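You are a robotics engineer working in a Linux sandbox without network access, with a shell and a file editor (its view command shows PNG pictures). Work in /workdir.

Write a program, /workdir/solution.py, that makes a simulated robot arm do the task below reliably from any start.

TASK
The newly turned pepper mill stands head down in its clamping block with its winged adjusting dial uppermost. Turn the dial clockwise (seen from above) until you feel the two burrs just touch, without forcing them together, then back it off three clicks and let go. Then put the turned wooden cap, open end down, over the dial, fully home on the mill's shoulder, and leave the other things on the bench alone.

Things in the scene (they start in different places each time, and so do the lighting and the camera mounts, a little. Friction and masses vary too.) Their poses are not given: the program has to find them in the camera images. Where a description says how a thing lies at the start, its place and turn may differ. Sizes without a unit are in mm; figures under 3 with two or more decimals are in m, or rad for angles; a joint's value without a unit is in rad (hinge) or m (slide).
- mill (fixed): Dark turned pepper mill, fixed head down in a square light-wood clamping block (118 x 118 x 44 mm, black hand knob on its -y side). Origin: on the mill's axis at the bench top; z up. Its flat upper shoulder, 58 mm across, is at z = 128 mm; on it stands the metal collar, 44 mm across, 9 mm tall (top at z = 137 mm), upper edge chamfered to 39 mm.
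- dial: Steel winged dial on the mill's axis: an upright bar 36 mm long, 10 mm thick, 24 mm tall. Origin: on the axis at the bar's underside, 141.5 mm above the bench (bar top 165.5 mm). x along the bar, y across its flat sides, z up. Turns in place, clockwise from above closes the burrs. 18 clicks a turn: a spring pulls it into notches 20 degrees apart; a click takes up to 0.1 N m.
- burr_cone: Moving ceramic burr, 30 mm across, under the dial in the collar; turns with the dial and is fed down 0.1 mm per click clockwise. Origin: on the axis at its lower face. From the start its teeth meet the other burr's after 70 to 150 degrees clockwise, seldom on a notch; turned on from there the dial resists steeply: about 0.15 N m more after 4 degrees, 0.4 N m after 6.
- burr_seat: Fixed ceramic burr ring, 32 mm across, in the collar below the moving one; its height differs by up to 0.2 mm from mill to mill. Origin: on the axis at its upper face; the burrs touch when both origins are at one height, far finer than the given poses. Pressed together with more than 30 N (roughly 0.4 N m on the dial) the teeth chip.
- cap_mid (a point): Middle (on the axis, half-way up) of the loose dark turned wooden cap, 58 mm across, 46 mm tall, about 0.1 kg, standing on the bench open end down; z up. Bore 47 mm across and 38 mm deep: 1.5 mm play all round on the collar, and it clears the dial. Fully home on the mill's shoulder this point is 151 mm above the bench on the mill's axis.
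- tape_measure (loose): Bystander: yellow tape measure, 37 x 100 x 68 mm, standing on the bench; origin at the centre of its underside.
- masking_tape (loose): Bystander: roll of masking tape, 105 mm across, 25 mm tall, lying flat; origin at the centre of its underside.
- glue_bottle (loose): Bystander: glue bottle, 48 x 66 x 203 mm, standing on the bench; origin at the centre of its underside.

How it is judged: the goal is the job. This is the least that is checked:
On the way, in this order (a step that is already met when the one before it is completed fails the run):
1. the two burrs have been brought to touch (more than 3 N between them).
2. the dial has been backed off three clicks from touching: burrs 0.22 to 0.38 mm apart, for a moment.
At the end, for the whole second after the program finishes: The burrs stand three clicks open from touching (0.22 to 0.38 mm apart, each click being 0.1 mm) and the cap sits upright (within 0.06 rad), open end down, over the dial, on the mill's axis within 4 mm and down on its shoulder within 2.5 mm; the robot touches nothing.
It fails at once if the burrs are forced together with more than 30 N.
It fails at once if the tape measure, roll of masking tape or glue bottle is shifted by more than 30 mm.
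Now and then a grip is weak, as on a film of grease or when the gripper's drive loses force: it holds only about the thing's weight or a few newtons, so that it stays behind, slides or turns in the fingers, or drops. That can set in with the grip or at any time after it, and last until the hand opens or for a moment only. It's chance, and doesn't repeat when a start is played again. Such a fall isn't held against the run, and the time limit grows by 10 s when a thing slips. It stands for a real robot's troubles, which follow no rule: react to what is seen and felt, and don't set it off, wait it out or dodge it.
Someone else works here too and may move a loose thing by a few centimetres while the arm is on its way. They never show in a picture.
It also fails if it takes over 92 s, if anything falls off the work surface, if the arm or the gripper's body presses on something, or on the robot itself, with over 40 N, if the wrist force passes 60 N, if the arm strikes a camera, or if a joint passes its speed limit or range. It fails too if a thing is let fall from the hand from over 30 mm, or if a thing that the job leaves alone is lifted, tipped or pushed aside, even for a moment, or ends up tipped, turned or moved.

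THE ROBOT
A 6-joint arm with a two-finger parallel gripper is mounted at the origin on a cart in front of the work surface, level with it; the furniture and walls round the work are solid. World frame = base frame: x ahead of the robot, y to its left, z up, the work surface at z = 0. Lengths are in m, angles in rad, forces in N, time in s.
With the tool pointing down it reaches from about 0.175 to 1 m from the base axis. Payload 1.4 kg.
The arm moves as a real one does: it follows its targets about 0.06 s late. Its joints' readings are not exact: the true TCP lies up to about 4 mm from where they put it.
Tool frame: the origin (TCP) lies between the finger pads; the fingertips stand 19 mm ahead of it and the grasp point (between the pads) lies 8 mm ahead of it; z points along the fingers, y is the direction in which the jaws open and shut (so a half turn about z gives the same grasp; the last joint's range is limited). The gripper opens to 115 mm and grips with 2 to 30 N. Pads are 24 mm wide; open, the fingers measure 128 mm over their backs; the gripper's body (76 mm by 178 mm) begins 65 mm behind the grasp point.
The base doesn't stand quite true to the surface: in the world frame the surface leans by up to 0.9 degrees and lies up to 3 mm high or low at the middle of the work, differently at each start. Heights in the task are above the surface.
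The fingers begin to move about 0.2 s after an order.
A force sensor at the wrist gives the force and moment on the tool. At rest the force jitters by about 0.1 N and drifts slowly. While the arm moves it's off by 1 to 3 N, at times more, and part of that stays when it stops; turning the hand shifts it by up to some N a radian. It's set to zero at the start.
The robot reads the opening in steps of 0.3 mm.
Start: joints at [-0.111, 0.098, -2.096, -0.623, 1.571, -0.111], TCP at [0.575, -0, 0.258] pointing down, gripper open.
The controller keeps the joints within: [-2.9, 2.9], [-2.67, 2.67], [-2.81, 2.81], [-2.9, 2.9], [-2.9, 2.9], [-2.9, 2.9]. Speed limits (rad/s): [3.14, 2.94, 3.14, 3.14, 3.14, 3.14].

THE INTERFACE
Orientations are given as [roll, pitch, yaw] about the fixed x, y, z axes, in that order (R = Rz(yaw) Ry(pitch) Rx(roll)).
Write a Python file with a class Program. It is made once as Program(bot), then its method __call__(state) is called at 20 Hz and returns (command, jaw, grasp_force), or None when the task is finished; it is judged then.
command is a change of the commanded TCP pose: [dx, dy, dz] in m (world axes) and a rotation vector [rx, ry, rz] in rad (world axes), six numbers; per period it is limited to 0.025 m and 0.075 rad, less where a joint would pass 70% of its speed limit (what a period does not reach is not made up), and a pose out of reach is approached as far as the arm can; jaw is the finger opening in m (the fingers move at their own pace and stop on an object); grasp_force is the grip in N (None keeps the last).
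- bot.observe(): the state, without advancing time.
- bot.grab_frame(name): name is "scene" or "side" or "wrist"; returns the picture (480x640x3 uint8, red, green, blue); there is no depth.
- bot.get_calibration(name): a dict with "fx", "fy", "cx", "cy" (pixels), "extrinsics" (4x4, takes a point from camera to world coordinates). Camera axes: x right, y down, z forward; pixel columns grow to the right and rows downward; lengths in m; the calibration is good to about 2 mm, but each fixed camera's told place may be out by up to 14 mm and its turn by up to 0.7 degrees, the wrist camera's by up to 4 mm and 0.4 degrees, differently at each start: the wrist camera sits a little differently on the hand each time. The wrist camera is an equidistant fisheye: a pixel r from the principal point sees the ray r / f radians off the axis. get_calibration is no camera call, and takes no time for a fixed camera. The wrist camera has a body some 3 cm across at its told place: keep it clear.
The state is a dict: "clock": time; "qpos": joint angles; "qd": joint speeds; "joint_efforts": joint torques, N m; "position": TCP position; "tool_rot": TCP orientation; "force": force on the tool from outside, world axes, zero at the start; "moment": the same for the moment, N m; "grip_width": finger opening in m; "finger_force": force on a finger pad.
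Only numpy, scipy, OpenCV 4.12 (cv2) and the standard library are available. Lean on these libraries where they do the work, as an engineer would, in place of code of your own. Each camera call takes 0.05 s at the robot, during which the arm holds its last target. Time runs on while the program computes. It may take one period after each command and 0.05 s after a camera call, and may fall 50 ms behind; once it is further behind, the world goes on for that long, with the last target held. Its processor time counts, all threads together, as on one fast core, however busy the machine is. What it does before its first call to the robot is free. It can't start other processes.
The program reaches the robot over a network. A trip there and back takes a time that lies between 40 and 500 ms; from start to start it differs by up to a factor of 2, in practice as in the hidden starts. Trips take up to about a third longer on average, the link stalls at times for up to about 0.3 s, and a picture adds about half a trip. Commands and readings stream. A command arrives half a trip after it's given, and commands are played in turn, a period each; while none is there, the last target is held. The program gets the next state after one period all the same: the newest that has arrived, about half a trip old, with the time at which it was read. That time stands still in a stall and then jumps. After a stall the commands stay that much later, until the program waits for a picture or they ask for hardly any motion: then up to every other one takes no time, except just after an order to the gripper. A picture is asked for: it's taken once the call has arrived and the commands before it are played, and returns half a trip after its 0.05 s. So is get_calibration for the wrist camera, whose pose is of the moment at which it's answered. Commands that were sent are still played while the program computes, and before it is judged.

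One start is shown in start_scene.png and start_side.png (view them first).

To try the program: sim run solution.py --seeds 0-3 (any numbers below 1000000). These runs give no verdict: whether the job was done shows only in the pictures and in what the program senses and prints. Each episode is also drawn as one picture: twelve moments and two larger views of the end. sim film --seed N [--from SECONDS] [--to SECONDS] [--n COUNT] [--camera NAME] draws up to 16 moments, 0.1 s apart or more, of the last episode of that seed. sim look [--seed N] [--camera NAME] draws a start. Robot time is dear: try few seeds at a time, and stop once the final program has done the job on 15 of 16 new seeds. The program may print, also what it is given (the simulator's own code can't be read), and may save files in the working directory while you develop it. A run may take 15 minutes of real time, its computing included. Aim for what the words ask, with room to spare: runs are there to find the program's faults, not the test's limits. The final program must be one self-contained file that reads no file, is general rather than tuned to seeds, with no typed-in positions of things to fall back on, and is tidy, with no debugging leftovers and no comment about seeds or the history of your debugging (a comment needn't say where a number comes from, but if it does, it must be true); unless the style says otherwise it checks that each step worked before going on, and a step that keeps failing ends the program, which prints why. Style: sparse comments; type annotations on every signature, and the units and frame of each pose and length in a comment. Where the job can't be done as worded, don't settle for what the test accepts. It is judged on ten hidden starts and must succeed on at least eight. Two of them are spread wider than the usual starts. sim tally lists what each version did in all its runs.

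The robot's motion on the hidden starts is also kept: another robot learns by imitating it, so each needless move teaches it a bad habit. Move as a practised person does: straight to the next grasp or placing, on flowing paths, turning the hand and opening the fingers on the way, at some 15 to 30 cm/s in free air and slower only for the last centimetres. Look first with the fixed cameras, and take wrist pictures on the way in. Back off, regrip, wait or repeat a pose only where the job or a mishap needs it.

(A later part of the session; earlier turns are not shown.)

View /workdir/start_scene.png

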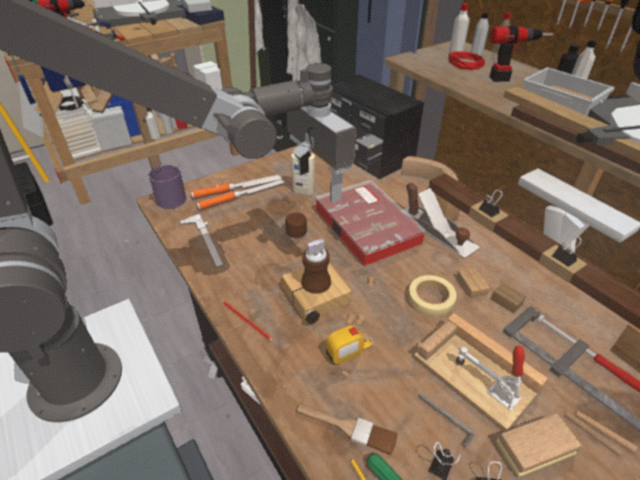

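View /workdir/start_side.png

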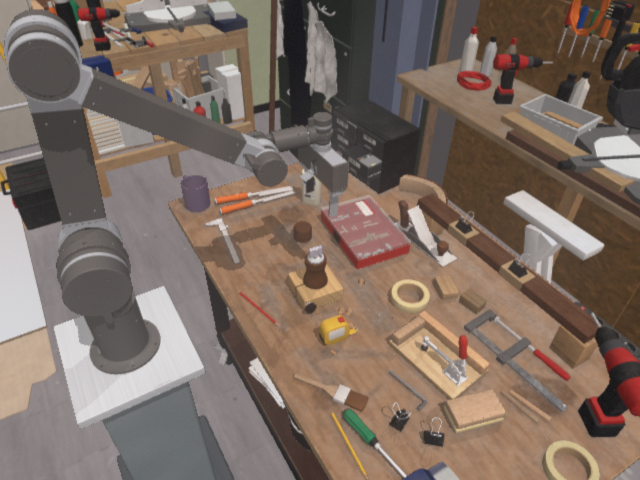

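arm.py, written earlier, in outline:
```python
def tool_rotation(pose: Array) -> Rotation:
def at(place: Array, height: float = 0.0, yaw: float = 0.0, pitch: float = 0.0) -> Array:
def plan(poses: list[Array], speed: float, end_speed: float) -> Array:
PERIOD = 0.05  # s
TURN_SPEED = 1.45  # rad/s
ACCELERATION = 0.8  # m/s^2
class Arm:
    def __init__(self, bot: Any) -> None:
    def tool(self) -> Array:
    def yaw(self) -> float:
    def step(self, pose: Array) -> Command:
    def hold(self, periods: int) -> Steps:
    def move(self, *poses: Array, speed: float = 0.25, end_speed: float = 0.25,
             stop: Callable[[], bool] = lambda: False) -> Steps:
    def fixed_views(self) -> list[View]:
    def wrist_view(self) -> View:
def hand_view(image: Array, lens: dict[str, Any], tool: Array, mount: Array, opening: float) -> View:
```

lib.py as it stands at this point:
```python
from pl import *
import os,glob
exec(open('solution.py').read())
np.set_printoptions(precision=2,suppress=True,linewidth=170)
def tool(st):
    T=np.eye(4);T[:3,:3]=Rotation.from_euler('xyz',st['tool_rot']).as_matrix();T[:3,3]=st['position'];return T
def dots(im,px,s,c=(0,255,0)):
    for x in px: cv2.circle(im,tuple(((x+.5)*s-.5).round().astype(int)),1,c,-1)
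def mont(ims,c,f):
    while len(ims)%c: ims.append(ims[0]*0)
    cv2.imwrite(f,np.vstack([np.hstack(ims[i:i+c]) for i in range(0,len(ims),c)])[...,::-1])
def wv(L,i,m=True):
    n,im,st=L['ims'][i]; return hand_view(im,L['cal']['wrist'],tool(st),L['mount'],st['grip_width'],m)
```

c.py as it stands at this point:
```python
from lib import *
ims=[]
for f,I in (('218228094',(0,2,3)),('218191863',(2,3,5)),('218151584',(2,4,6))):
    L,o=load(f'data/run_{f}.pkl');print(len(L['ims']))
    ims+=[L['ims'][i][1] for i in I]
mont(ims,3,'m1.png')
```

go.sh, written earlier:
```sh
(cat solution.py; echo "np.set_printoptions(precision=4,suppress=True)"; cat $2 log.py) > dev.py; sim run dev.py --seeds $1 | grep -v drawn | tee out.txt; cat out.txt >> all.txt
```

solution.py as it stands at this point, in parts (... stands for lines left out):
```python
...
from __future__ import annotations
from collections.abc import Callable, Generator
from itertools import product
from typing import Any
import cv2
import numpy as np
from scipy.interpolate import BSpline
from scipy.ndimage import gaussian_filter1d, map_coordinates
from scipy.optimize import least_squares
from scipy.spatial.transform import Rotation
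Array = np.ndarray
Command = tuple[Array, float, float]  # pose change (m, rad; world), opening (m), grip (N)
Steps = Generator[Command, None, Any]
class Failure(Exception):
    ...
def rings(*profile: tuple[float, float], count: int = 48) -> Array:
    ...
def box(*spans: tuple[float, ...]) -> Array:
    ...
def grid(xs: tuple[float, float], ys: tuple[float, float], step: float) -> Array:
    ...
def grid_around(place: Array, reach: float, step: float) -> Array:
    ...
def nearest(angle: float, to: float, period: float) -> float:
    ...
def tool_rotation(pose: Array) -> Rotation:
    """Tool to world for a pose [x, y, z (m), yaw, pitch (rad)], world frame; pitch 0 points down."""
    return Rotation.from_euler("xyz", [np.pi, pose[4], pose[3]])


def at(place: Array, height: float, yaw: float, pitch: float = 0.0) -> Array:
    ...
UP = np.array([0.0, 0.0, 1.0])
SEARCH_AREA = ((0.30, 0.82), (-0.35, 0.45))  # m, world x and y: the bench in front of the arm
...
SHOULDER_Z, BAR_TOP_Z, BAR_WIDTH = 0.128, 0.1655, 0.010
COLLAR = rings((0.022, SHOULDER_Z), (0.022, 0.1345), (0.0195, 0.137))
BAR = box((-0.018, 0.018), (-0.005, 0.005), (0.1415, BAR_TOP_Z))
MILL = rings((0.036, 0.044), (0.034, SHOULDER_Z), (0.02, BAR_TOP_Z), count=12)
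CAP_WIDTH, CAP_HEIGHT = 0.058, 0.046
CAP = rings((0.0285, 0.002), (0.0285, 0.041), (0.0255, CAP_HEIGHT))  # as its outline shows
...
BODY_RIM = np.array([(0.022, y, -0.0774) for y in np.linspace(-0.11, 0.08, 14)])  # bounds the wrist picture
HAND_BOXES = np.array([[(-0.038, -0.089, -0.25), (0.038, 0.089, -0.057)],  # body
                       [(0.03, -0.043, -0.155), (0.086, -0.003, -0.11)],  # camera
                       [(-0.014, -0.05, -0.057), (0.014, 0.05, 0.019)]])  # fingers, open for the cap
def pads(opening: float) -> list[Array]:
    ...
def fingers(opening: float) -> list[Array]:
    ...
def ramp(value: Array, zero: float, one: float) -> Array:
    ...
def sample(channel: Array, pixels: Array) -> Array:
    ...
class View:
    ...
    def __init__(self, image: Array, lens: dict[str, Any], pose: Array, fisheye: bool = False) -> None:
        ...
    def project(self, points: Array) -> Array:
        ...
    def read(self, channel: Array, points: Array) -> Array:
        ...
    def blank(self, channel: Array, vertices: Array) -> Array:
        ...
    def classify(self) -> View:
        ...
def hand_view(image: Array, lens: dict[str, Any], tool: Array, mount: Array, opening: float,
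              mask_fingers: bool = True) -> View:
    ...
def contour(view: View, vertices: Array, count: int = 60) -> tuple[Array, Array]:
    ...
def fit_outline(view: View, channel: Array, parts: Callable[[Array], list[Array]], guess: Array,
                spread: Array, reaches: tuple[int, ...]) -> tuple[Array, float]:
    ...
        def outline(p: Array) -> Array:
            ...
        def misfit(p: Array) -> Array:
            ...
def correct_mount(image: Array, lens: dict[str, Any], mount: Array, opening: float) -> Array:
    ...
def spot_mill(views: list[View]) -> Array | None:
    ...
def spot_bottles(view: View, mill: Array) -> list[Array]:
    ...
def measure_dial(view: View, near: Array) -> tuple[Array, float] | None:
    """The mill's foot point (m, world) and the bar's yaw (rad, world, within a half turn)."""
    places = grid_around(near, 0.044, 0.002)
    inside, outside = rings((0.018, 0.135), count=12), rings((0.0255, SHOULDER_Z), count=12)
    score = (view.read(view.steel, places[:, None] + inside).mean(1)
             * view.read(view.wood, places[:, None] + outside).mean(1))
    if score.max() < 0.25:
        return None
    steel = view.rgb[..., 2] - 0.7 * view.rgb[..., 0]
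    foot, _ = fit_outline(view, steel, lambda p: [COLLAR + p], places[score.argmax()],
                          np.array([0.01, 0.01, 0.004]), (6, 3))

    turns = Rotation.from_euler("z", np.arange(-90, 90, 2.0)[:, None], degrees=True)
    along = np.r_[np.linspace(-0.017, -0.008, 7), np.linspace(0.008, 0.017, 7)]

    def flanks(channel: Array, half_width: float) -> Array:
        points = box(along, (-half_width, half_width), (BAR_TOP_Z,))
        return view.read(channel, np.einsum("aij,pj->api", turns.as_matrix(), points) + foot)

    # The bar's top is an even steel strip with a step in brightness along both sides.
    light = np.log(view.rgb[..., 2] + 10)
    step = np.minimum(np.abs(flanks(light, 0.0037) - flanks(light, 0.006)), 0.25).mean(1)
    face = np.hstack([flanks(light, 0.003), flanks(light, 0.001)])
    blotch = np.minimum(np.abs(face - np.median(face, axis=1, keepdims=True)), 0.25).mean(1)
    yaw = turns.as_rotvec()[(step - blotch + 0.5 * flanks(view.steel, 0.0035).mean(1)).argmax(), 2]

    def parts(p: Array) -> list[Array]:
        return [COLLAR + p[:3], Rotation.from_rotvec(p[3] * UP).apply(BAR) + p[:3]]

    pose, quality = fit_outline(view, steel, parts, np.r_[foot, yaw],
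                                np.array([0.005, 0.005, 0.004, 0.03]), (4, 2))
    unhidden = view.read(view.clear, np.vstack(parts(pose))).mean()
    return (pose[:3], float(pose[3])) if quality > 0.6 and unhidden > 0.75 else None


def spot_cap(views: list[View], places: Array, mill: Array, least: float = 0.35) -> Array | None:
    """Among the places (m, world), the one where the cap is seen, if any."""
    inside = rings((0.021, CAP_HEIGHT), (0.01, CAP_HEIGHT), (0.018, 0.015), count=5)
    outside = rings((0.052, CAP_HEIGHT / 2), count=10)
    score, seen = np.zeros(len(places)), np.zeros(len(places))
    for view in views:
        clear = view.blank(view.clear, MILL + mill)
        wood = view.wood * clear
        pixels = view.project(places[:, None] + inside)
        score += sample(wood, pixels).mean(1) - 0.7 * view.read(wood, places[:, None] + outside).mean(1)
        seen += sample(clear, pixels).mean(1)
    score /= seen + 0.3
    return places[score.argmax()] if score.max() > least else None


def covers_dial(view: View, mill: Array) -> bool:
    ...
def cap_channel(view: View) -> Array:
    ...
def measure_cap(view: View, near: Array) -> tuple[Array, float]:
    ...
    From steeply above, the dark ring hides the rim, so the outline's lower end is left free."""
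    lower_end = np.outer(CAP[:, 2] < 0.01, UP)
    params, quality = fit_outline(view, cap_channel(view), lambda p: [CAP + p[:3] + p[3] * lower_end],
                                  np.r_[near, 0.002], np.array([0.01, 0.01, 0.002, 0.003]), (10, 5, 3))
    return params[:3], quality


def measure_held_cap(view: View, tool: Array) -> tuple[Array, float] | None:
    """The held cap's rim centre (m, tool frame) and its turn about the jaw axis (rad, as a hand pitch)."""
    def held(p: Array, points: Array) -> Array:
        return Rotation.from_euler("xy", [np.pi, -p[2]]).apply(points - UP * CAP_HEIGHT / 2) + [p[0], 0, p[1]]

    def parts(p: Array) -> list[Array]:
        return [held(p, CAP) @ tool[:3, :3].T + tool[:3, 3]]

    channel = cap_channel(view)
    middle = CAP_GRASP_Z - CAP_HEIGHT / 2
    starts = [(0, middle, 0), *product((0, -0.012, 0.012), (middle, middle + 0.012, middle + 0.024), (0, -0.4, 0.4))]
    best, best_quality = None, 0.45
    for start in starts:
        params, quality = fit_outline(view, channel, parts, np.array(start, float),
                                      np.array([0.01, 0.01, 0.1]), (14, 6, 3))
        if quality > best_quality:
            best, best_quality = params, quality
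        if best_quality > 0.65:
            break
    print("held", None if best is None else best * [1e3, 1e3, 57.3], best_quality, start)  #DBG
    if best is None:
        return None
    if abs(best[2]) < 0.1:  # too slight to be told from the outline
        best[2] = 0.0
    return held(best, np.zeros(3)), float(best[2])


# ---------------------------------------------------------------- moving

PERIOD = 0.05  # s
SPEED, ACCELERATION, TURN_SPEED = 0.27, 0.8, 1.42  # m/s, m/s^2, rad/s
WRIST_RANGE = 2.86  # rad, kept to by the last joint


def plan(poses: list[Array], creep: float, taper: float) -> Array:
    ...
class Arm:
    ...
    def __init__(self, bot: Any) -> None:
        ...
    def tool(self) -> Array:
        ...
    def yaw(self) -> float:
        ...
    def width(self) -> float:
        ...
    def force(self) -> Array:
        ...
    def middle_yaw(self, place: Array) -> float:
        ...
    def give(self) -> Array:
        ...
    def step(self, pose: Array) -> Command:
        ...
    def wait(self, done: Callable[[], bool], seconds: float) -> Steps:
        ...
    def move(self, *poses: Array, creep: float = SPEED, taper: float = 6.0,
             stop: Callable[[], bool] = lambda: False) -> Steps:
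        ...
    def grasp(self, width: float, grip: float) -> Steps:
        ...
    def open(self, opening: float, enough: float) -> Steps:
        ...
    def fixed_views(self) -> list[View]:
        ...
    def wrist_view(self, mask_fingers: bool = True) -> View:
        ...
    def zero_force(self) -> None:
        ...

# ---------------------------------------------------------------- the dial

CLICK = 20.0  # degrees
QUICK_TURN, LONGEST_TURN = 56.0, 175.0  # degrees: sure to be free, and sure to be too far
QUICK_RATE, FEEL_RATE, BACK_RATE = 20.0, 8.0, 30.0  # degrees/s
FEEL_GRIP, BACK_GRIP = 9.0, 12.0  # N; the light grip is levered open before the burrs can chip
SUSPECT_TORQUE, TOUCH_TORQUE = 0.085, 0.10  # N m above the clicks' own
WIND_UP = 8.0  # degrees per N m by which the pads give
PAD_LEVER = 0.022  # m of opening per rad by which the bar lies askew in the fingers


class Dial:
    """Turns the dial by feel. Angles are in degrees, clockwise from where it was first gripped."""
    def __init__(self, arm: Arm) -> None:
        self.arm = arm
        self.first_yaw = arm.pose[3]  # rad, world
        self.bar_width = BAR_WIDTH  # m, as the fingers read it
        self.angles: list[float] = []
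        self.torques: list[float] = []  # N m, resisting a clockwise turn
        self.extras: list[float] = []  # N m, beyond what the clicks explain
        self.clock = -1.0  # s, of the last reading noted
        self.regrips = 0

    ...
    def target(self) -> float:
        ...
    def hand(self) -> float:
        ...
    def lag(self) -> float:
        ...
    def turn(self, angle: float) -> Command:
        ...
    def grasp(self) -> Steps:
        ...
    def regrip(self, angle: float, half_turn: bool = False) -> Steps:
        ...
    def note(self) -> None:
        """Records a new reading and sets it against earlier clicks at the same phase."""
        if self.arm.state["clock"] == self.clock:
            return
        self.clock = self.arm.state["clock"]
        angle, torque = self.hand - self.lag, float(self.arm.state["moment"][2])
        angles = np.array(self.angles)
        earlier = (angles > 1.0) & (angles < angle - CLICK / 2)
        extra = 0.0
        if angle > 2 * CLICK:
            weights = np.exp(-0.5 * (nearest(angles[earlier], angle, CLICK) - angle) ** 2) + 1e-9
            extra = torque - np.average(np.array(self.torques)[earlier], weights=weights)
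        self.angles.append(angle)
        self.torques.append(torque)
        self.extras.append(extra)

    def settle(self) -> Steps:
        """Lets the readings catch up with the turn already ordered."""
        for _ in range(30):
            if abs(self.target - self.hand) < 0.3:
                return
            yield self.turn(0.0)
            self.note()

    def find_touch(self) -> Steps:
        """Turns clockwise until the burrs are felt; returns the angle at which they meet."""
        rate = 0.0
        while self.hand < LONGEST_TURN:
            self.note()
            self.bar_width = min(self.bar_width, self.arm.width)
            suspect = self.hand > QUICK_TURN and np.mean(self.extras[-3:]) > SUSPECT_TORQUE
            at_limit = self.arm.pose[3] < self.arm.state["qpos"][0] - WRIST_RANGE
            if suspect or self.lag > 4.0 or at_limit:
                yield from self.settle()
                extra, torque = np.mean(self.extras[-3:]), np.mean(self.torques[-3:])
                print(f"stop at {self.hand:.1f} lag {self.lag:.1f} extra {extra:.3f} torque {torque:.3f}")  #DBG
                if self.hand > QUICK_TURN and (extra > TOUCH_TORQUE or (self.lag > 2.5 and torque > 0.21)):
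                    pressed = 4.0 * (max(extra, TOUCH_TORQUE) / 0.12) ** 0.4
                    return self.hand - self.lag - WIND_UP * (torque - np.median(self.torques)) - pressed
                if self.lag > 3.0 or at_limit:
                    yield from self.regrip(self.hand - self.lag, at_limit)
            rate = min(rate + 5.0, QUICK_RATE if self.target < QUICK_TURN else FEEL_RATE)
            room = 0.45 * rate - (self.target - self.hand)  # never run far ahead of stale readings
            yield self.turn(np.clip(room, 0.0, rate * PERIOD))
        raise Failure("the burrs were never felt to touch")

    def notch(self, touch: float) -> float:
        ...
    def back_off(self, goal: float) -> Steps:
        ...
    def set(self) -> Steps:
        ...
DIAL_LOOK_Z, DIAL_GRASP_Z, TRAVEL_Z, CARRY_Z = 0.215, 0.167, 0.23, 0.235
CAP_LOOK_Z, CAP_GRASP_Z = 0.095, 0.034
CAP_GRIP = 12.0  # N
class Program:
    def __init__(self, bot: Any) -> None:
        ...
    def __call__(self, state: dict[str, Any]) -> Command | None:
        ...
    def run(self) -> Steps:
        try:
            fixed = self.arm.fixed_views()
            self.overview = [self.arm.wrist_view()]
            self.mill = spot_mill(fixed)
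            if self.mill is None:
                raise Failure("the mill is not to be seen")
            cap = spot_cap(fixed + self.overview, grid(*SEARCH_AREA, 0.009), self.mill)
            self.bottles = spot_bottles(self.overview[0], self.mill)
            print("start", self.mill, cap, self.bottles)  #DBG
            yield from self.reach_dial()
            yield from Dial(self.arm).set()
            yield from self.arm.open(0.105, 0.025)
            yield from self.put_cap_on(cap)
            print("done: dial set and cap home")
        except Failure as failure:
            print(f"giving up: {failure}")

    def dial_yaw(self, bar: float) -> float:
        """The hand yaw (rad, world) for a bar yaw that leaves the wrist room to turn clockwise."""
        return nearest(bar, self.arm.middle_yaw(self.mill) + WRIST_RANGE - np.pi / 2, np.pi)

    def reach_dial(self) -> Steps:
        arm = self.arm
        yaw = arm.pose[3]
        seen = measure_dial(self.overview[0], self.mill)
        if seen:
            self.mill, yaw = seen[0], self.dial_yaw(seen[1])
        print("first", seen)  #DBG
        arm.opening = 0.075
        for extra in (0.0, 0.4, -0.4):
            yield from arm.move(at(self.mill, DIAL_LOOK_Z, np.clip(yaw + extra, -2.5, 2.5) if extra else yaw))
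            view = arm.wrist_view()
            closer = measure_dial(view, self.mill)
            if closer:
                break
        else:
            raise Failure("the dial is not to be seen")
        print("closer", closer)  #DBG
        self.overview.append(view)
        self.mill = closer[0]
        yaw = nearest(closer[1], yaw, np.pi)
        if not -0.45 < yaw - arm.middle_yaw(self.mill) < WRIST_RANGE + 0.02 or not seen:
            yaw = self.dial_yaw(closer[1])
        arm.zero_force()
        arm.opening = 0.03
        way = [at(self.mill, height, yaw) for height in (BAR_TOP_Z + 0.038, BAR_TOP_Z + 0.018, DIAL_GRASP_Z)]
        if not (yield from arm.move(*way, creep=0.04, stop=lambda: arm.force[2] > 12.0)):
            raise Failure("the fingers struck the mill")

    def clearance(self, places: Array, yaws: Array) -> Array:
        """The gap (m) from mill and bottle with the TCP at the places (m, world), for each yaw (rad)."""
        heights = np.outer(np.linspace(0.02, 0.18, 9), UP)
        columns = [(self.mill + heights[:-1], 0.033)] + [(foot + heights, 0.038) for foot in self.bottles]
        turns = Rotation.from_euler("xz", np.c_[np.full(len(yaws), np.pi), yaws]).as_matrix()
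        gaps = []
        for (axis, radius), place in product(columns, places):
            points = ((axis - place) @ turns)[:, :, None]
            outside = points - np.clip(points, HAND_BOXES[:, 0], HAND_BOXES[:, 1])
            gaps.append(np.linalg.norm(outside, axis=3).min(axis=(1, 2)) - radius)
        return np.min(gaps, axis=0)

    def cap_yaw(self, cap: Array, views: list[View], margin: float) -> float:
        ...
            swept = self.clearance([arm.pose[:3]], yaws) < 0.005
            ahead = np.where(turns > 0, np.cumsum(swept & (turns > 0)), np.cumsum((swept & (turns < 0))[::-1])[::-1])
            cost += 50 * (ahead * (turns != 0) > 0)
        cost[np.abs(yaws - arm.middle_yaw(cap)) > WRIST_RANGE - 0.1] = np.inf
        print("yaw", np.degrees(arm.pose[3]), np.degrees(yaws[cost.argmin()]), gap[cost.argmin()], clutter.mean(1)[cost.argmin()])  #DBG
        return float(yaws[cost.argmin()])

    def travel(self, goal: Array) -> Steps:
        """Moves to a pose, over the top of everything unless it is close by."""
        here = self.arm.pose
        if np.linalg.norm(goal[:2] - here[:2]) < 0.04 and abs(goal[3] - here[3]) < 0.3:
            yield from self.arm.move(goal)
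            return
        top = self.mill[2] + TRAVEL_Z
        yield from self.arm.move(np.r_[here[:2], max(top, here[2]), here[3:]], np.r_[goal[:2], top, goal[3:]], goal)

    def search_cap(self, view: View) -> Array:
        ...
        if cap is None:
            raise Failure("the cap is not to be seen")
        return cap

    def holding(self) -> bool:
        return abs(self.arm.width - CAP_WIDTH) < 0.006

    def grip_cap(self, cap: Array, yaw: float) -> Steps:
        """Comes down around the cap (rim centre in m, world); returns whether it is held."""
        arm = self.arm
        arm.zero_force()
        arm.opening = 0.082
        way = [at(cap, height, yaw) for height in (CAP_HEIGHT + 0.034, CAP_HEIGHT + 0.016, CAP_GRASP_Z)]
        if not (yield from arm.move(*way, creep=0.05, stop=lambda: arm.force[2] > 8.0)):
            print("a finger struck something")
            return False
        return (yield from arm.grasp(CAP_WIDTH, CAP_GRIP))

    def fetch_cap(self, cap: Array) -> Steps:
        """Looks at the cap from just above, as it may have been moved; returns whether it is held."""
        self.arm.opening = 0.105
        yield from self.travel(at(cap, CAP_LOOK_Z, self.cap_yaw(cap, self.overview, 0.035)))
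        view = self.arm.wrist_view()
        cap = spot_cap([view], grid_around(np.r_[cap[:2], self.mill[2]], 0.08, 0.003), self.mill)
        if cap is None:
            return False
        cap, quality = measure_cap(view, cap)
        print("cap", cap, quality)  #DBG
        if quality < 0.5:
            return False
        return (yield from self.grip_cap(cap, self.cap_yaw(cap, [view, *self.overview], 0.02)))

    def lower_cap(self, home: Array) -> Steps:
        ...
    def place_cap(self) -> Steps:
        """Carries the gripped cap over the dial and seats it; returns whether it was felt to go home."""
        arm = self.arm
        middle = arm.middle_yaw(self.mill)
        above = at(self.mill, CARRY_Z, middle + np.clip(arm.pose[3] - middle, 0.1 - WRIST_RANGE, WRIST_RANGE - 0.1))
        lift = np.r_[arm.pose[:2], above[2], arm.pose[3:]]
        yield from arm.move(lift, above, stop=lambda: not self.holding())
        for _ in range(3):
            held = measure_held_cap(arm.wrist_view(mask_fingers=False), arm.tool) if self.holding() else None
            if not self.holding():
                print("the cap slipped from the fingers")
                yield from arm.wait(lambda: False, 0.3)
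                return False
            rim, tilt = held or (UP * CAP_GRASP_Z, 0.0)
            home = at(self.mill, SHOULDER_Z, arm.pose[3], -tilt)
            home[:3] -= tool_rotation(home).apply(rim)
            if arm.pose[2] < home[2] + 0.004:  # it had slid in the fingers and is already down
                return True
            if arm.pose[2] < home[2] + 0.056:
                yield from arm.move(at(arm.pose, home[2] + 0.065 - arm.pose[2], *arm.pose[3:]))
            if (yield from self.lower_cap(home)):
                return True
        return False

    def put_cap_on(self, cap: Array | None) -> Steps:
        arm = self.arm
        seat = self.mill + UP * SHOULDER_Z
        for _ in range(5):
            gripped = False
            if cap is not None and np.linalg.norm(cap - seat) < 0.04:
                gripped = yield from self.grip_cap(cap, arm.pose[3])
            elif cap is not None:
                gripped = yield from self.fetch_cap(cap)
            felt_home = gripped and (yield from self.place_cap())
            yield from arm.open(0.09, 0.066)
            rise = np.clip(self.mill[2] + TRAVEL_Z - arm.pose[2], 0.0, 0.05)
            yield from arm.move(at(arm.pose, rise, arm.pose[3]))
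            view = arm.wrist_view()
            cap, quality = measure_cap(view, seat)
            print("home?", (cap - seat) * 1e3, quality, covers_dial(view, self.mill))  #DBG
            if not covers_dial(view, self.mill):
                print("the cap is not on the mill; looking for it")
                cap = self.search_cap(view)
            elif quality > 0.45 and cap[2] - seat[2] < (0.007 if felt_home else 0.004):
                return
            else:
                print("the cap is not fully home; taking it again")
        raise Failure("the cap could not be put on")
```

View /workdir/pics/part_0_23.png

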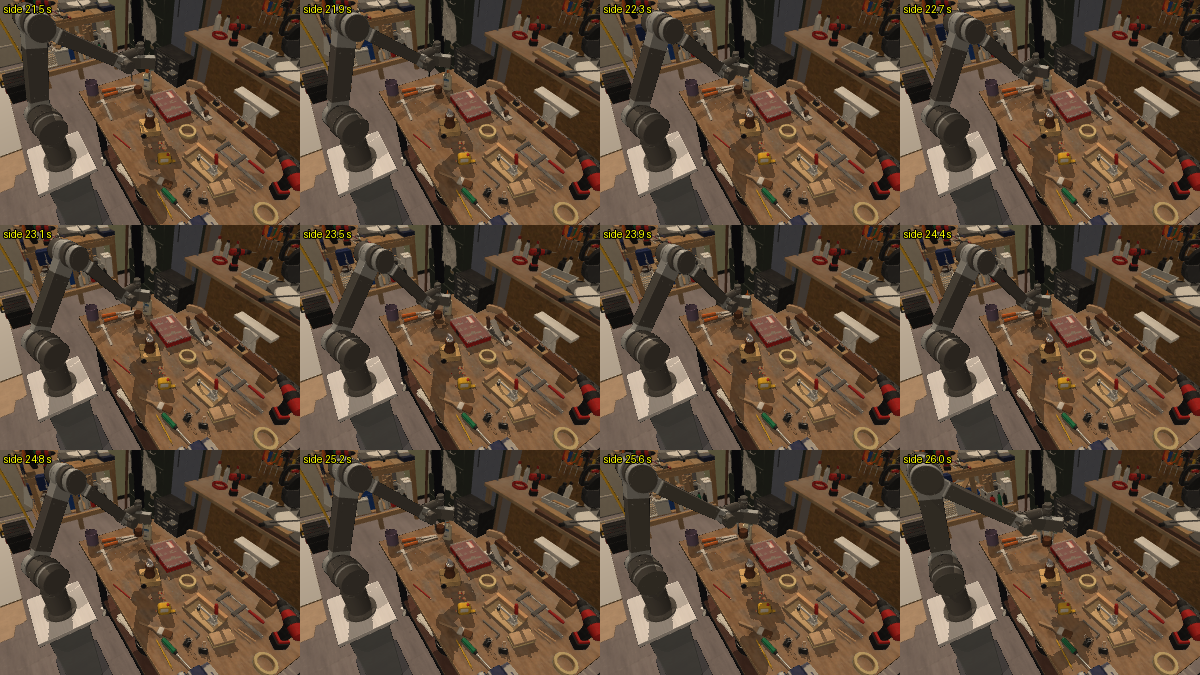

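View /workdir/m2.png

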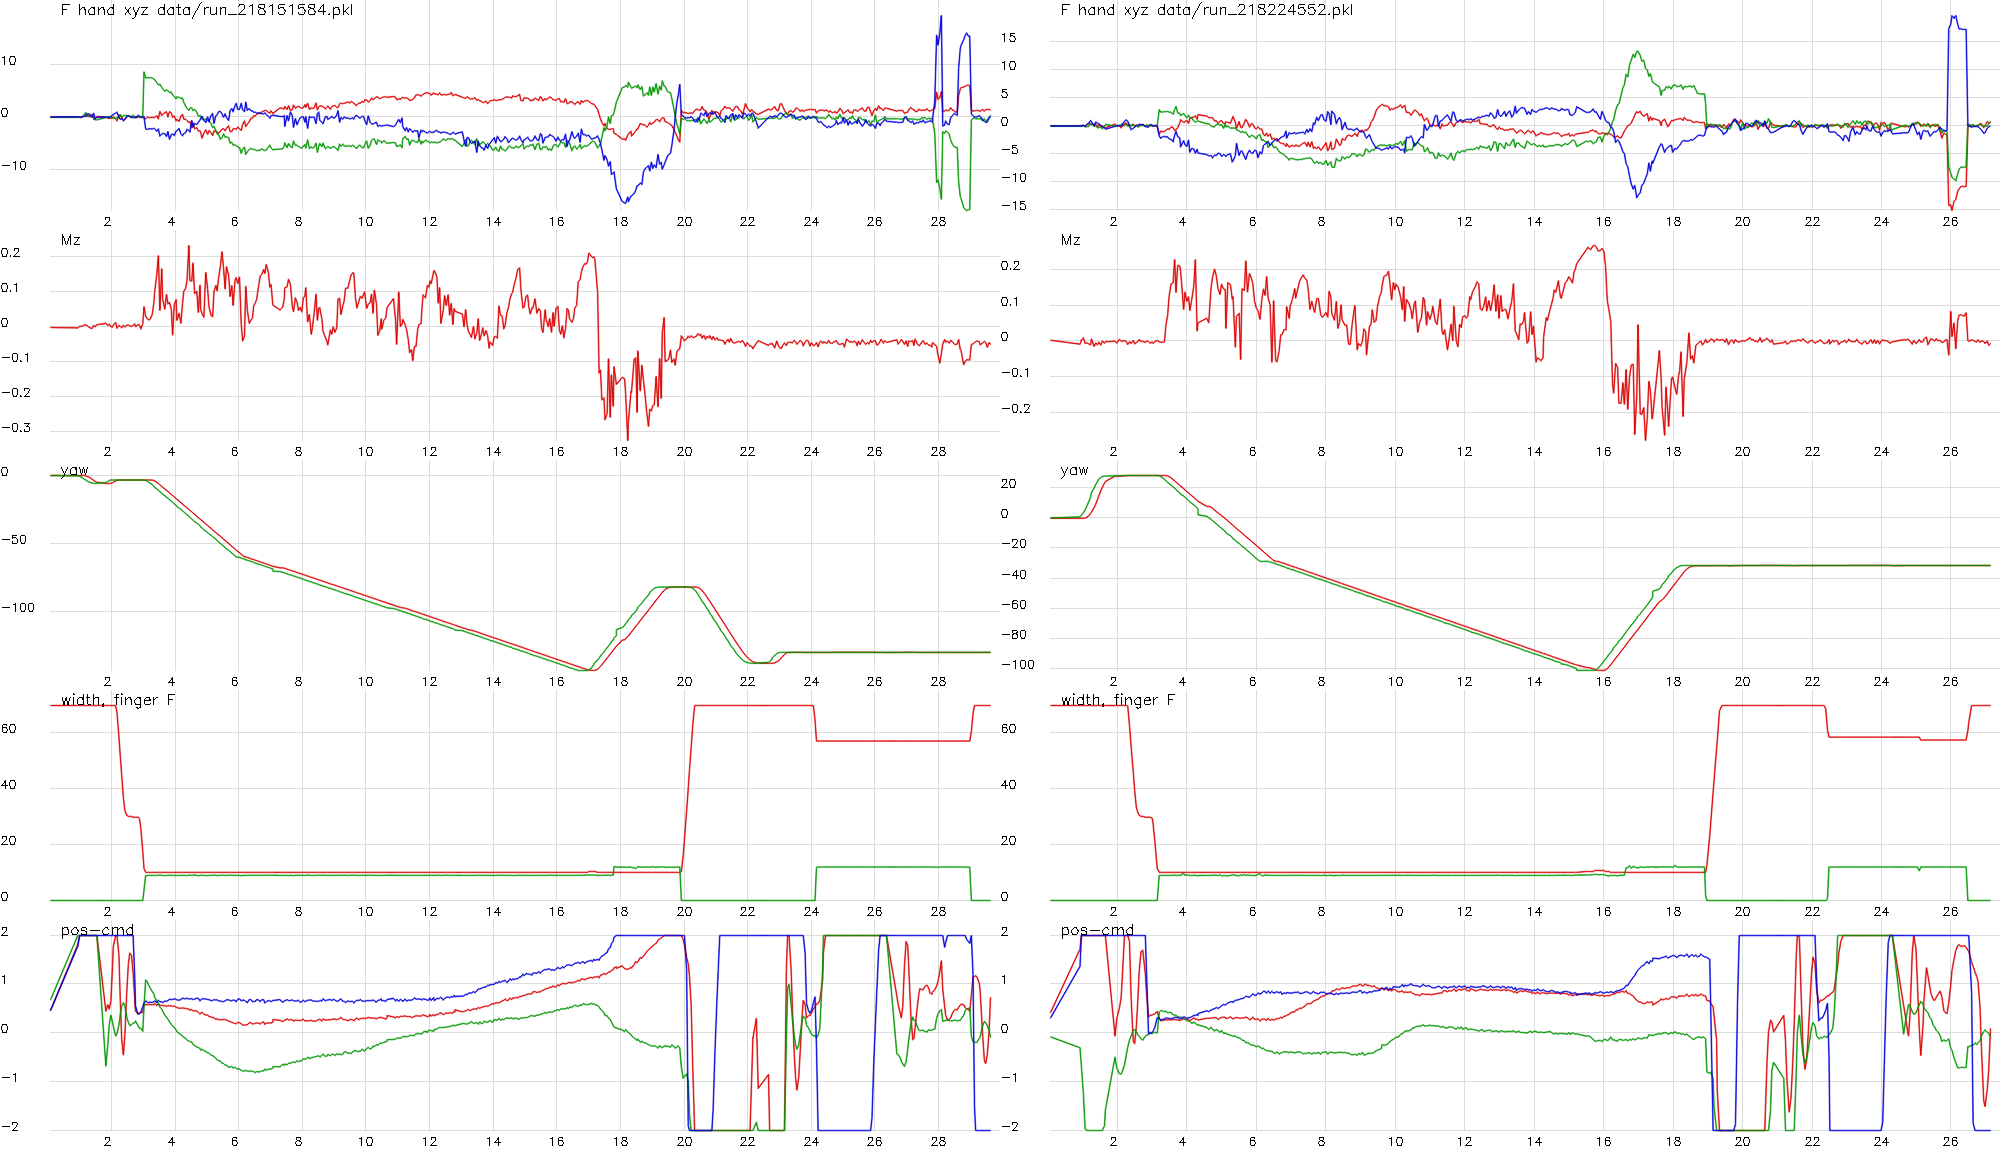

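```bash
cd /workdir; python - <<'E'
s=open('solution.py').read()
def rep(a,b):
    global s
    assert s.count(a)==1,a
    s=s.replace(a,b)
def between(a,b,new):
    global s
    i=s.index(a);j=s.index(b,i) if b else len(s)
    s=s[:i]+new+s[j:]
rep('''    """Tool to world for a pose [x, y, z (m), yaw, pitch (rad)], world frame; pitch 0 points down."""
    return Rotation.from_euler("xyz", [np.pi, pose[4], pose[3]])''','''    """Tool to world for poses [x, y, z (m), yaw, pitch (rad)], world frame; pitch 0 points down."""
    return Rotation.from_euler("yz", pose[..., [4, 3]]) * Rotation.from_euler("x", np.pi)''')
between("    def clearance(","    def travel(",'''    def clearance(self, poses: Array) -> Array:
        """The hand's gap (m) from the mill and the bottle at each pose."""
        heights = np.linspace(0.02, 0.18, 9)
        columns = [(self.mill, heights[:-1], 0.033)]
        columns += [(foot, heights, np.where(heights < 0.15, 0.038, 0.028)) for foot in self.bottles]
        gaps = []
        for foot, levels, radii in columns:
            points = (foot + np.outer(levels, UP) - poses[:, None, :3]) @ tool_rotation(poses).as_matrix()
            outside = points[:, :, None] - np.clip(points[:, :, None], HAND_BOXES[:, 0], HAND_BOXES[:, 1])
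            gaps.append((np.linalg.norm(outside, axis=3).min(2) - radii).min(1))
        return np.min(gaps, axis=0)

    def cap_grasp(self, cap: Array, views: list[View], margin: float) -> Array:
        """The grasp pose for the cap (m, world) that takes least turning and leaves the hand a margin (m)."""
        here = self.arm.pose
        turns = np.radians(np.arange(-320, 321, 8))
        turned = here * [1, 1, 1, 1, 0] + np.outer(turns, [0, 0, 0, 1, 0])
        tips = box((-0.014, 0.0, 0.014), (-0.052, -0.046, -0.04, 0.04, 0.046, 0.052), (-0.018,))
        spots = np.einsum("aij,pj->api", tool_rotation(turned).as_matrix(), tips) + cap
        clutter = sum(view.read(view.clutter, spots) for view in views)
        clutter /= sum(view.read(view.clear * (1 - view.wood), spots) for view in views) + 0.3
        cost = np.abs(turns) + 20 * np.maximum(clutter.mean(1) - 0.05, 0.0)
        cost[np.abs(turned[:, 3] - self.arm.middle_yaw(cap)) > WRIST_RANGE - 0.1] = np.inf
        if here[2] < cap[2] + 0.15:  # already down among things, so the turn itself must be clear
            blocked = turns[self.clearance(turned) < 0.005]
            cost[turns >= blocked[blocked > 0].min(initial=np.inf)] += 50
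            cost[turns <= blocked[blocked < 0].max(initial=-np.inf)] += 50
        pitches = (0.0, -0.3, 0.3)
        poses = np.array([at(cap, CAP_GRASP_Z, yaw, pitch) for pitch in pitches for yaw in turned[:, 3]])
        gap = self.clearance(poses)
        cost = np.tile(cost, len(pitches)) + 5 * np.abs(poses[:, 4]) + 8 * np.maximum(1 - gap / margin, 0.0)
        print("grasp", np.degrees(here[3]), np.degrees(poses[cost.argmin(), 3:]), gap[cost.argmin()], cost.min())  #DBG
        return poses[cost.argmin()]

''')
between("    def grip_cap(","        if not (yield from arm.move(*way, creep=0.05",'''    def grip_cap(self, grasp: Array) -> Steps:
        """Comes down around the cap to the grasp pose; returns whether it is held."""
        arm = self.arm
        arm.zero_force()
        arm.opening = 0.082
        way = [at(grasp, height, *grasp[3:]) for height in (0.048, 0.03, 0.0)]
''')
rep('''        yield from self.travel(at(cap, CAP_LOOK_Z, self.cap_yaw(cap, self.overview, 0.035)))
''','''        yield from self.travel(at(cap, CAP_LOOK_Z, *self.cap_grasp(cap, self.overview, 0.035)[3:]))
''')
rep("self.grip_cap(cap, self.cap_yaw(cap, [view, *self.overview], 0.02))","self.grip_cap(self.cap_grasp(cap, [view, *self.overview], 0.02))")
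rep("self.grip_cap(cap, arm.pose[3])","self.grip_cap(at(cap, CAP_GRASP_Z, arm.pose[3]))")
rep('''        above = at(self.mill, CARRY_Z, middle + np.clip(arm.pose[3] - middle, 0.1 - WRIST_RANGE, WRIST_RANGE - 0.1))
''','''        yaw = middle + np.clip(arm.pose[3] - middle, 0.1 - WRIST_RANGE, WRIST_RANGE - 0.1)
        above = at(self.mill, CARRY_Z, yaw, arm.pose[4])
''')
rep('''            held = measure_held_cap(arm.wrist_view(mask_fingers=False), arm.tool) if self.holding() else None
            if not self.holding():''','''            view = arm.wrist_view(mask_fingers=False) if self.holding() else None
            if not self.holding():''')
rep('''            rim, tilt = held or (UP * CAP_GRASP_Z, 0.0)
            home = at(self.mill, SHOULDER_Z, arm.pose[3], -tilt)
''','''            rim, pitch = measure_held_cap(view, arm.tool, arm.pose[4])
            home = at(self.mill, SHOULDER_Z, arm.pose[3], pitch)
''')
between("def measure_held_cap","# ---------------------------------------------------------------- moving",'''def measure_held_cap(view: View, tool: Array, pitch: float) -> tuple[Array, float]:
    """The held cap's rim centre (m, tool frame) and the hand pitch (rad) that sets it upright.

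    The cap is taken to be upright at the present pitch unless it is clearly seen to have turned."""
    def held(p: Array, points: Array) -> Array:
        return Rotation.from_euler("xy", [np.pi, p[2]]).apply(points - UP * CAP_HEIGHT / 2) + [p[0], 0, p[1]]

    def parts(p: Array) -> list[Array]:
        return [held(p, CAP) @ tool[:3, :3].T + tool[:3, 3]]

    channel = cap_channel(view)
    middle = CAP_GRASP_Z - CAP_HEIGHT / 2
    best = expected = np.array([middle * np.sin(pitch), middle * np.cos(pitch), pitch])
    best_quality = 0.45
    for slip in product((0, -0.4, 0.4), (0, -0.012, 0.012), (0, 0.012, 0.024)):
        params, quality = fit_outline(view, channel, parts, expected + np.roll(slip, -1),
                                      np.array([0.01, 0.01, 0.1]), (14, 6, 3))
        if quality > best_quality:
            best, best_quality = params, quality
        if best_quality > 0.65:
            break
    print("held", best * [1e3, 1e3, 57.3], expected * [1e3, 1e3, 57.3], best_quality, slip)  #DBG
    if abs(best[2] - pitch) < 0.1:
        best[2] = pitch
    return held(best, np.zeros(3)), float(best[2])


''')
rep('''    inside = rings((0.021, CAP_HEIGHT)''','''    places = places[np.linalg.norm(places - mill, axis=1) > 0.07]
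    if len(places) == 0:
        return None
    inside = rings((0.021, CAP_HEIGHT)''')
rep('''            cap = spot_cap(fixed + self.overview, grid(*SEARCH_AREA, 0.009), self.mill)
''','''            seen = measure_dial(self.overview[0], self.mill)
            self.mill = seen[0] if seen else self.mill
            cap = spot_cap(fixed + self.overview, grid(*SEARCH_AREA, 0.009), self.mill)
''')
rep("yield from self.reach_dial()","yield from self.reach_dial(seen[1] if seen else None)")
between("    def reach_dial","        arm.opening = 0.075",'''    def reach_dial(self, bar: float | None) -> Steps:
        """Brings the fingers down astride the dial; bar is its yaw (rad, world), if already seen."""
        arm = self.arm
        yaw = arm.pose[3] if bar is None else self.dial_yaw(bar)
        print("first", self.mill, bar)  #DBG
''')
rep("or not seen:","or bar is None:")
rep('''    turns = Rotation.from_euler("z", np.arange(-90''','''    if view.read(view.clear, rings((0.012, BAR_TOP_Z), count=12) + foot).mean() < 0.8:
        return None

    turns = Rotation.from_euler("z", np.arange(-90''')
rep('''    unhidden = view.read(view.clear, np.vstack(parts(pose))).mean()
''','');rep(" and unhidden > 0.75","")
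rep('''    yaw = turns.as_rotvec()[(step - blotch + 0.5 * flanks(view.steel, 0.0035).mean(1)).argmax(), 2]''','''    metal = (flanks(view.steel, 0.0035) + 1 - flanks(view.clear, 0.0035)).mean(1)
    yaw = turns.as_rotvec()[(step - blotch + 0.5 * metal).argmax(), 2]''')
between("        angles = np.array(self.angles)\n        earlier","    def settle",'''        angles = np.array(self.angles)
        residual = drift = 0.0
        if angle > 2 * CLICK:
            earlier = (angles > 1.0) & (angles < angle - CLICK / 2)
            weights = np.exp(-0.5 * (nearest(angles[earlier], angle, CLICK) - angle) ** 2) + 1e-9
            residual = torque - np.average(np.array(self.torques)[earlier], weights=weights)
            lately = np.array(self.residuals)[(angles > angle - 28.0) & (angles < angle - 8.0)]
            drift = np.median(np.r_[lately, 0.0])  # the sensor's zero shifts as the hand turns
        self.angles.append(angle)
        self.torques.append(torque)
        self.residuals.append(residual)
        self.extras.append(residual - drift)

''')
rep('''        self.extras: list[float] = []  # N m, beyond what the clicks explain
''','''        self.residuals: list[float] = []  # N m, beyond what the clicks explain
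        self.extras: list[float] = []  # N m, the same without the sensor's drift
''')
open('solution.py','w').write(s)
E
cat > c.py <<'E'
from lib import *
for f in sorted(glob.glob('data/run_2177141*')+glob.glob('data/run_21788*')+glob.glob('data/run_2179*')+glob.glob('data/run_218*')):
    L,o=load(f)
    F=[View(L['ims'][i][1],L['cal'][n],L['cal'][n]['extrinsics']).classify() for i,n in enumerate(('scene','side'))]
    m=spot_mill(F);v=wv(L,2);a=measure_dial(v,m);b=measure_dial(wv(L,3),m);c=spot_cap(F+[v],grid(*SEARCH_AREA,.009),a[0] if a else m);c2=spot_cap(F+[v],grid(*SEARCH_AREA,.009),m)
    k=np.where((o['open']==0)&(o['grip_width']<.02))[0];k=k[:o['yaw'][k].argmin()+1]
    A=Arm.__new__(Arm);A.pose=o['cmd'][k[0]];D=Dial(A);D.bar_width=o['grip_width'][k].min()
    for j in k: A.state=L['st'][j][0];D.note()
    an=np.array(D.angles);ex=np.convolve(D.extras,np.ones(3)/3)[:len(an)];free=(an>56)&(an<an[-1]-7)
    print(f[-10:],(m-b[0])*1e3,a and round(np.degrees(nearest(a[1],b[1],np.pi)-b[1]),1),c,c2,'| max free %.3f sd %.3f end %.3f raw %.3f'%(ex[free].max(),ex[free].std(),ex[-1],np.mean(D.residuals[-3:])),an[ex>.085][an[ex>.085]>56][:1]-an[-1])
E
python c.py
```

```text
714129.pkl [-8.17  3.78 -3.17] None [0.64 0.25 0.  ] [0.64 0.25 0.  ] | max free 0.095 sd 0.031 end 0.135 raw 0.135 [-26.58]
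714166.pkl [ 5.22  9.72 -2.9 ] None [0.62 0.15 0.  ] [0.62 0.15 0.  ] | max free 0.100 sd 0.035 end 0.131 raw 0.129 [-19.27]
714167.pkl [-10.26  -2.31  -2.32] None [0.47 0.22 0.  ] [0.47 0.22 0.  ] | max free 0.085 sd 0.048 end 0.116 raw 0.109 [-1.39]
714168.pkl [-7.75 -0.71  0.78] 0.7 [0.51 0.11 0.  ] [0.51 0.11 0.  ] | max free 0.080 sd 0.041 end 0.135 raw 0.135 [-0.74]
888987.pkl [-9.5  -4.4  -1.86] -4.9 [0.55 0.25 0.  ] [0.55 0.25 0.  ] | max free 0.056 sd 0.026 end 0.188 raw 0.181 [-1.71]
889011.pkl [ -3.49 -13.57  -2.45] 1.5 [0.53 0.24 0.  ] [0.53 0.24 0.  ] | max free 0.047 sd 0.022 end 0.207 raw 0.181 [-3.04]
889108.pkl [-18.25  -8.11   0.87] -0.1 [0.59 0.29 0.  ] [0.59 0.29 0.  ] | max free 0.048 sd 0.030 end 0.147 raw 0.128 [-1.37]
889313.pkl [-15.11  -4.63  -4.26] -2.4 [0.63 0.3  0.  ] [0.63 0.3  0.  ] | max free 0.065 sd 0.031 end 0.135 raw 0.095 [-3.22]
920570.pkl [-14.48 -14.97  -0.44] None [0.51 0.25 0.  ] [0.51 0.25 0.  ] | max free 0.035 sd 0.021 end 0.151 raw 0.135 [-2.35]
920866.pkl [-7.03 -4.1  -3.99] None [0.49 0.11 0.  ] [0.49 0.11 0.  ] | max free 0.051 sd 0.024 end 0.108 raw 0.112 [-2.02]
926820.pkl [-14.09  -6.97   0.42] None [0.44 0.15 0.  ] [0.44 0.15 0.  ] | max free 0.094 sd 0.031 end 0.144 raw 0.144 [-41.02]
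939347.pkl [-6.9  -4.   -1.82] -1.5 [0.48 0.3  0.  ] [0.48 0.3  0.  ] | max free 0.067 sd 0.029 end 0.205 raw 0.191 [-2.43]
151542.pkl [-19.5   -8.23  -0.42] 1.7 [0.59 0.29 0.  ] [0.59 0.29 0.  ] | max free 0.077 sd 0.030 end 0.146 raw 0.132 [-0.84]
151584.pkl [-15.11  -4.63  -4.26] -2.4 [0.63 0.3  0.  ] [0.63 0.3  0.  ] | max free 0.064 sd 0.029 end 0.162 raw 0.130 [-2.24]
191720.pkl [-1.35 -9.92  1.16] 1.0 [0.47 0.24 0.  ] [0.47 0.24 0.  ] | max free 0.038 sd 0.022 end 0.191 raw 0.170 [-1.63]
191724.pkl [-16.4   -8.82  -0.56] None [0.55 0.12 0.  ] [0.55 0.12 0.  ] | max free 0.043 sd 0.033 end 0.211 raw 0.207 [-2.46]
191740.pkl [-8.31  2.05 -2.52] None [0.45 0.24 0.  ] [0.45 0.24 0.  ] | max free 0.095 sd 0.030 end 0.166 raw 0.148 [-45.34]
191863.pkl [ -7.2  -13.93  -0.73] None [0.46 0.15 0.  ] [0.46 0.15 0.  ] | max free 0.047 sd 0.027 end 0.195 raw 0.162 [-4.27]
224552.pkl [-7.89 -9.22  1.25] -0.4 [0.6  0.28 0.  ] [0.6  0.28 0.  ] | max free 0.070 sd 0.033 end 0.174 raw 0.151 [-1.8]
228094.pkl [-16.13 -23.1   -2.13] 5.0 [0.48 0.29 0.  ] [0.48 0.29 0.  ] | max free 0.065 sd 0.038 end 0.141 raw 0.124 [-1.25]
```

```bash
cd /workdir; sed -i 's/count=12) + foot).mean() < 0.8:/count=12) + foot).mean() < 0.55:/; s/TOUCH_TORQUE = 0.085, 0.10 /TOUCH_TORQUE = 0.105, 0.115 /; s/TOUCH_TORQUE) \/ 0.12) \*\* 0.4/TOUCH_TORQUE) \/ 0.14) ** 0.4/' solution.py; python c.py | cut -c1-45
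cat > x.py <<'E'

_P0=Program
class Program(_P0):
    """dev only: fault injection"""
    def __init__(s,bot):
        super().__init__(bot); s.n=0; s.m=0; s.weak=False; s.done=set()
    def __call__(s,st):
        c=super().__call__(st)
        if c is None: return c
        d,o,g=c
        if o>0: s.weak=False
        if not hasattr(s,'mode') and o==0:
            s.mode=int(abs(s.mill[0])*200)%4 if MODE is None else MODE; print('MODE',s.mode)
        if o==0 and st['grip_width']<.02 and s.m==0:
            s.n+=1
            if s.n==(25,90,70,120)[s.mode]: s.weak=True;print('inject weak',st['clock'])
        if s.weak: g=2.
        if o==0 and .05<st['grip_width']<.062: s.m+=1
        if s.m and 'drop' not in s.done and s.m>(3,12,20,45)[s.mode]:
            s.k=getattr(s,'k',0)+1
            if s.k==1: print('inject drop',st['clock'],st['position'])
            if s.k<5: o=.063
            else: s.done.add('drop')
        return d,o,g
MODE=None
E
bash go.sh 35-38 x.py
```

```text
714129.pkl [-8.17  3.78 -3.17] None [0.64 0.2
714166.pkl [ 5.22  9.72 -2.9 ] None [0.62 0.1
714167.pkl [-10.26  -2.31  -2.32] 0.2 [0.47 0
714168.pkl [-7.75 -0.71  0.78] 0.7 [0.51 0.11
888987.pkl [-9.5  -4.4  -1.86] -4.9 [0.55 0.2
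889011.pkl [ -3.49 -13.57  -2.45] 1.5 [0.53 0
889108.pkl [-18.25  -8.11   0.87] -0.1 [0.59 
889313.pkl [-15.11  -4.63  -4.26] -2.4 [0.63 
920570.pkl [-14.48 -14.97  -0.44] None [0.51 
920866.pkl [-7.03 -4.1  -3.99] None [0.49 0.1
926820.pkl [-14.09  -6.97   0.42] 0.4 [0.44 0
939347.pkl [-6.9  -4.   -1.82] -1.5 [0.48 0.3
151542.pkl [-19.5   -8.23  -0.42] 1.7 [0.59 0
151584.pkl [-15.11  -4.63  -4.26] -2.4 [0.63 
191720.pkl [-1.35 -9.92  1.16] 1.0 [0.47 0.24
191724.pkl [-16.4   -8.82  -0.56] None [0.55 
191740.pkl [-8.31  2.05 -2.52] None [0.45 0.2
191863.pkl [ -7.2  -13.93  -0.73] None [0.46 
224552.pkl [-7.89 -9.22  1.25] -0.4 [0.6  0.2
228094.pkl [-16.13 -23.1   -2.13] 5.0 [0.48 0
seed 35: ran (26.05 s, 0.13 s of it while the program computed)
  peaks (forces smoothed over 0.04 s; joint_speed as a share of its limit): {'wrist_N': 23.91, 'joint_speed': 0.25}; upsets: ['cap was moved 22 mm at 15.5 s']
  printed:
    start [ 0.5376 -0.0334 -0.0001] [0.48  0.289 0.   ] [array([0.732, 0.282, 0.   ])]
    first [ 0.5376 -0.0334 -0.0001] 0.0424829185188744
    closer (array([ 0.5387, -0.0338,  0.002 ]), -0.04189515451453636)
    MODE 3
    inject weak 8.7167
    stop at 84.4 lag 6.3 extra -0.004 torque 0.073
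    regripping the dial at 78 degrees
    stop at 81.8 lag 0.9 extra 0.144 torque 0.237
    burrs touch at 75.7 degrees; backing off 59.4 to the notch at 16.2
    grasp -18.650415535731387 [-18.6504   0.    ] 0.12011674872275338 0.0
    cap [0.4873 0.2676 0.0023] 0.8666666666666667
    grasp -18.650415535731387 [-18.6504   0.    ] 0.11162656267329918 0.0
    held [-1.1626  9.3573 -2.2064] [ 0. 11.  0.] 0.8166666666666667 (0, 0, 0)
    inject drop 20.7667 [ 0.5417 -0.0341  0.2271]
    held [-5.9937 22.8183 -0.7804] [ 0. 11.  0.] 0.7 (0, 0, 0)
    home? [-1.5553  1.0523 -1.6495] 0.7666666666666667 True
    done: dial set and cap home
    /workdir/data/run_218386519.pkl
seed 36: ran (46.25 s, 0.41 s of it while the program computed)
  peaks (forces smoothed over 0.04 s; joint_speed as a share of its limit): {'wrist_N': 24.56, 'joint_speed': 0.45}
  printed:
    start [0.4406 0.0129 0.    ] [0.507 0.226 0.   ] [array([0.708, 0.258, 0.   ])]
    first [0.4406 0.0129 0.    ] None
    closer (array([0.4464, 0.0062, 0.0039]), -0.48091470319957574)
    MODE 1
    inject weak 9.5333
    stop at 85.7 lag 6.3 extra -0.036 torque 0.080
    regripping the dial at 79 degrees
    stop at 96.1 lag 0.0 extra 0.190 torque 0.164
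    burrs touch at 91.0 degrees; backing off 52.5 to the notch at 38.5
    grasp 113.9456172008777 [113.9456   0.    ] 0.07063775214636017 0.0
    cap [0.5135 0.2251 0.0029] 0.8666666666666667
    grasp 113.9456172008777 [113.9456   0.    ] 0.0646946914250569 0.0
    inject drop 22.5667 [0.5119 0.219  0.098 ]
    the cap slipped from the fingers
    home? [-2.9042  3.1019  0.4712] 0.18604651162790697 False
    the cap is not on the mill; looking for it
    grasp 113.94561720087772 [73.9456  0.    ] 0.04201662440334176 0.6981317007977318
    cap [0.6257 0.192  0.0071] 0.9333333333333333
    grasp 73.94561720087773 [ 73.9456 -17.1887] 0.029034558715735133 1.5
    held [ -3.6452  10.7678 -13.8143] [ -3.2507  10.5087 -17.19  ] 0.7454545454545455 (0, 0, 0)
    held [ -0.0965  -1.3194 -17.7146] [ -3.2507  10.5087 -17.19  ] 0.6938775510204082 (0, 0, 0)
    held [  5.6996 -16.8896 -15.1086] [ -3.2507  10.5087 -17.19  ] 0.7111111111111111 (0, 0, 0)
    home? [-0.9651  2.9245 -0.8168] 0.1 False
    the cap is not on the mill; looking for it
    grasp 73.94561720087773 [73.9456  0.    ] 0.05707987792873969 0.0
    home? [0. 0. 0.] 0.0 False
    the cap is not on the mill; looking for it
    giving up: the cap is not to be seen
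    /workdir/data/run_218387314.pkl
seed 37: ran (26.94 s, 0.21 s of it while the program computed)
  peaks (forces smoothed over 0.04 s; joint_speed as a share of its limit): {'wrist_N': 23.04, 'joint_speed': 0.34}
  printed:
    start [ 0.4406 -0.0353  0.    ] [0.462 0.109 0.   ] [array([0.724, 0.25 , 0.   ])]
    first [ 0.4406 -0.0353  0.    ] None
    closer (array([ 0.446 , -0.0217,  0.0003]), 0.15082777071660608)
    MODE 1
    inject weak 7.8333
    stop at 82.0 lag 5.4 extra -0.008 torque 0.068
    regripping the dial at 77 degrees
    stop at 116.4 lag 0.0 extra 0.155 torque 0.232
    burrs touch at 111.0 degrees; backing off 54.3 to the notch at 56.8
    grasp -48.1082053045716 [-64.1082   0.    ] 0.03963291797405577 0.2792526803190927
    cap [ 0.4567  0.1227 -0.0028] 0.9666666666666667
    grasp -64.1082053045716 [-64.1082   0.    ] 0.052217974994063956 0.0
    inject drop 22.9333 [0.4556 0.1201 0.0781]
    the cap slipped from the fingers
    home? [-0.7308  0.188  -0.2529] 0.11666666666666667 False
    the cap is not on the mill; looking for it
    giving up: the cap is not to be seen
    /workdir/data/run_218387061.pkl
seed 38: ran (39.79 s, 0.14 s of it while the program computed)
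  peaks (forces smoothed over 0.04 s; joint_speed as a share of its limit): {'wrist_N': 24.93, 'joint_speed': 0.24}; upsets: ['cap was moved 34 mm at 2.3 s']
  printed:
    start [ 0.4656  0.0293 -0.0034] [0.579 0.244 0.   ] [array([0.74 , 0.322, 0.   ])]
    first [ 0.4656  0.0293 -0.0034] 0.10149778217226807
    closer (array([ 0.4676,  0.0291, -0.001 ]), 0.11741429629087731)
    MODE 1
    inject weak 7.4583
    stop at 74.9 lag 1.8 extra -0.040 torque 0.036
    stop at 83.5 lag 6.3 extra 0.051 torque 0.075
    regripping the dial at 77 degrees
    stop at 118.3 lag 0.0 extra 0.175 torque 0.211
    burrs touch at 112.9 degrees; backing off 54.4 to the notch at 58.5
    grasp -51.77265636803418 [-51.7727   0.    ] 0.04774124800546944 0.0
    cap [ 0.5782  0.2179 -0.0019] 0.9333333333333333
    grasp -51.77265636803418 [-51.7727   0.    ] 0.06450099304755658 0.0
    the cap slipped from the fingers
    home? [ 1.4545  2.8699 -0.097 ] 0.9 False
    the cap is not on the mill; looking for it
    grasp -51.77265636803417 [-51.7727   0.    ] 0.06366212153742623 0.0
    cap [ 0.5759  0.2175 -0.0002] 0.95
    grasp -51.77265636803417 [-51.7727   0.    ] 0.06655460803770621 0.0
    inject drop 28.6083 [0.5766 0.2176 0.0346]
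    the cap slipped from the fingers
    home? [ 0.7746  1.2975 -0.2617] 0.5 False
    the cap is not on the mill; looking for it
    grasp -51.77265636803416 [-51.7727   0.    ] 0.07618117725962947 0.0
    cap [ 0.5716  0.2145 -0.0007] 0.9
    grasp -51.77265636803416 [-51.7727   0.    ] 0.0718132556354692 0.0
    held [-0.5743 11.578  -0.1965] [ 0. 11.  0.] 0.85 (0, 0, 0)
    lowered [0.381  0.0086 1.4812] [-16.2015   1.2872  16.8066] 0
    home? [-1.9463  1.1453 -1.3545] 0.75 True
    done: dial set and cap home
    /workdir/data/run_218387147.pkl
4 run
```

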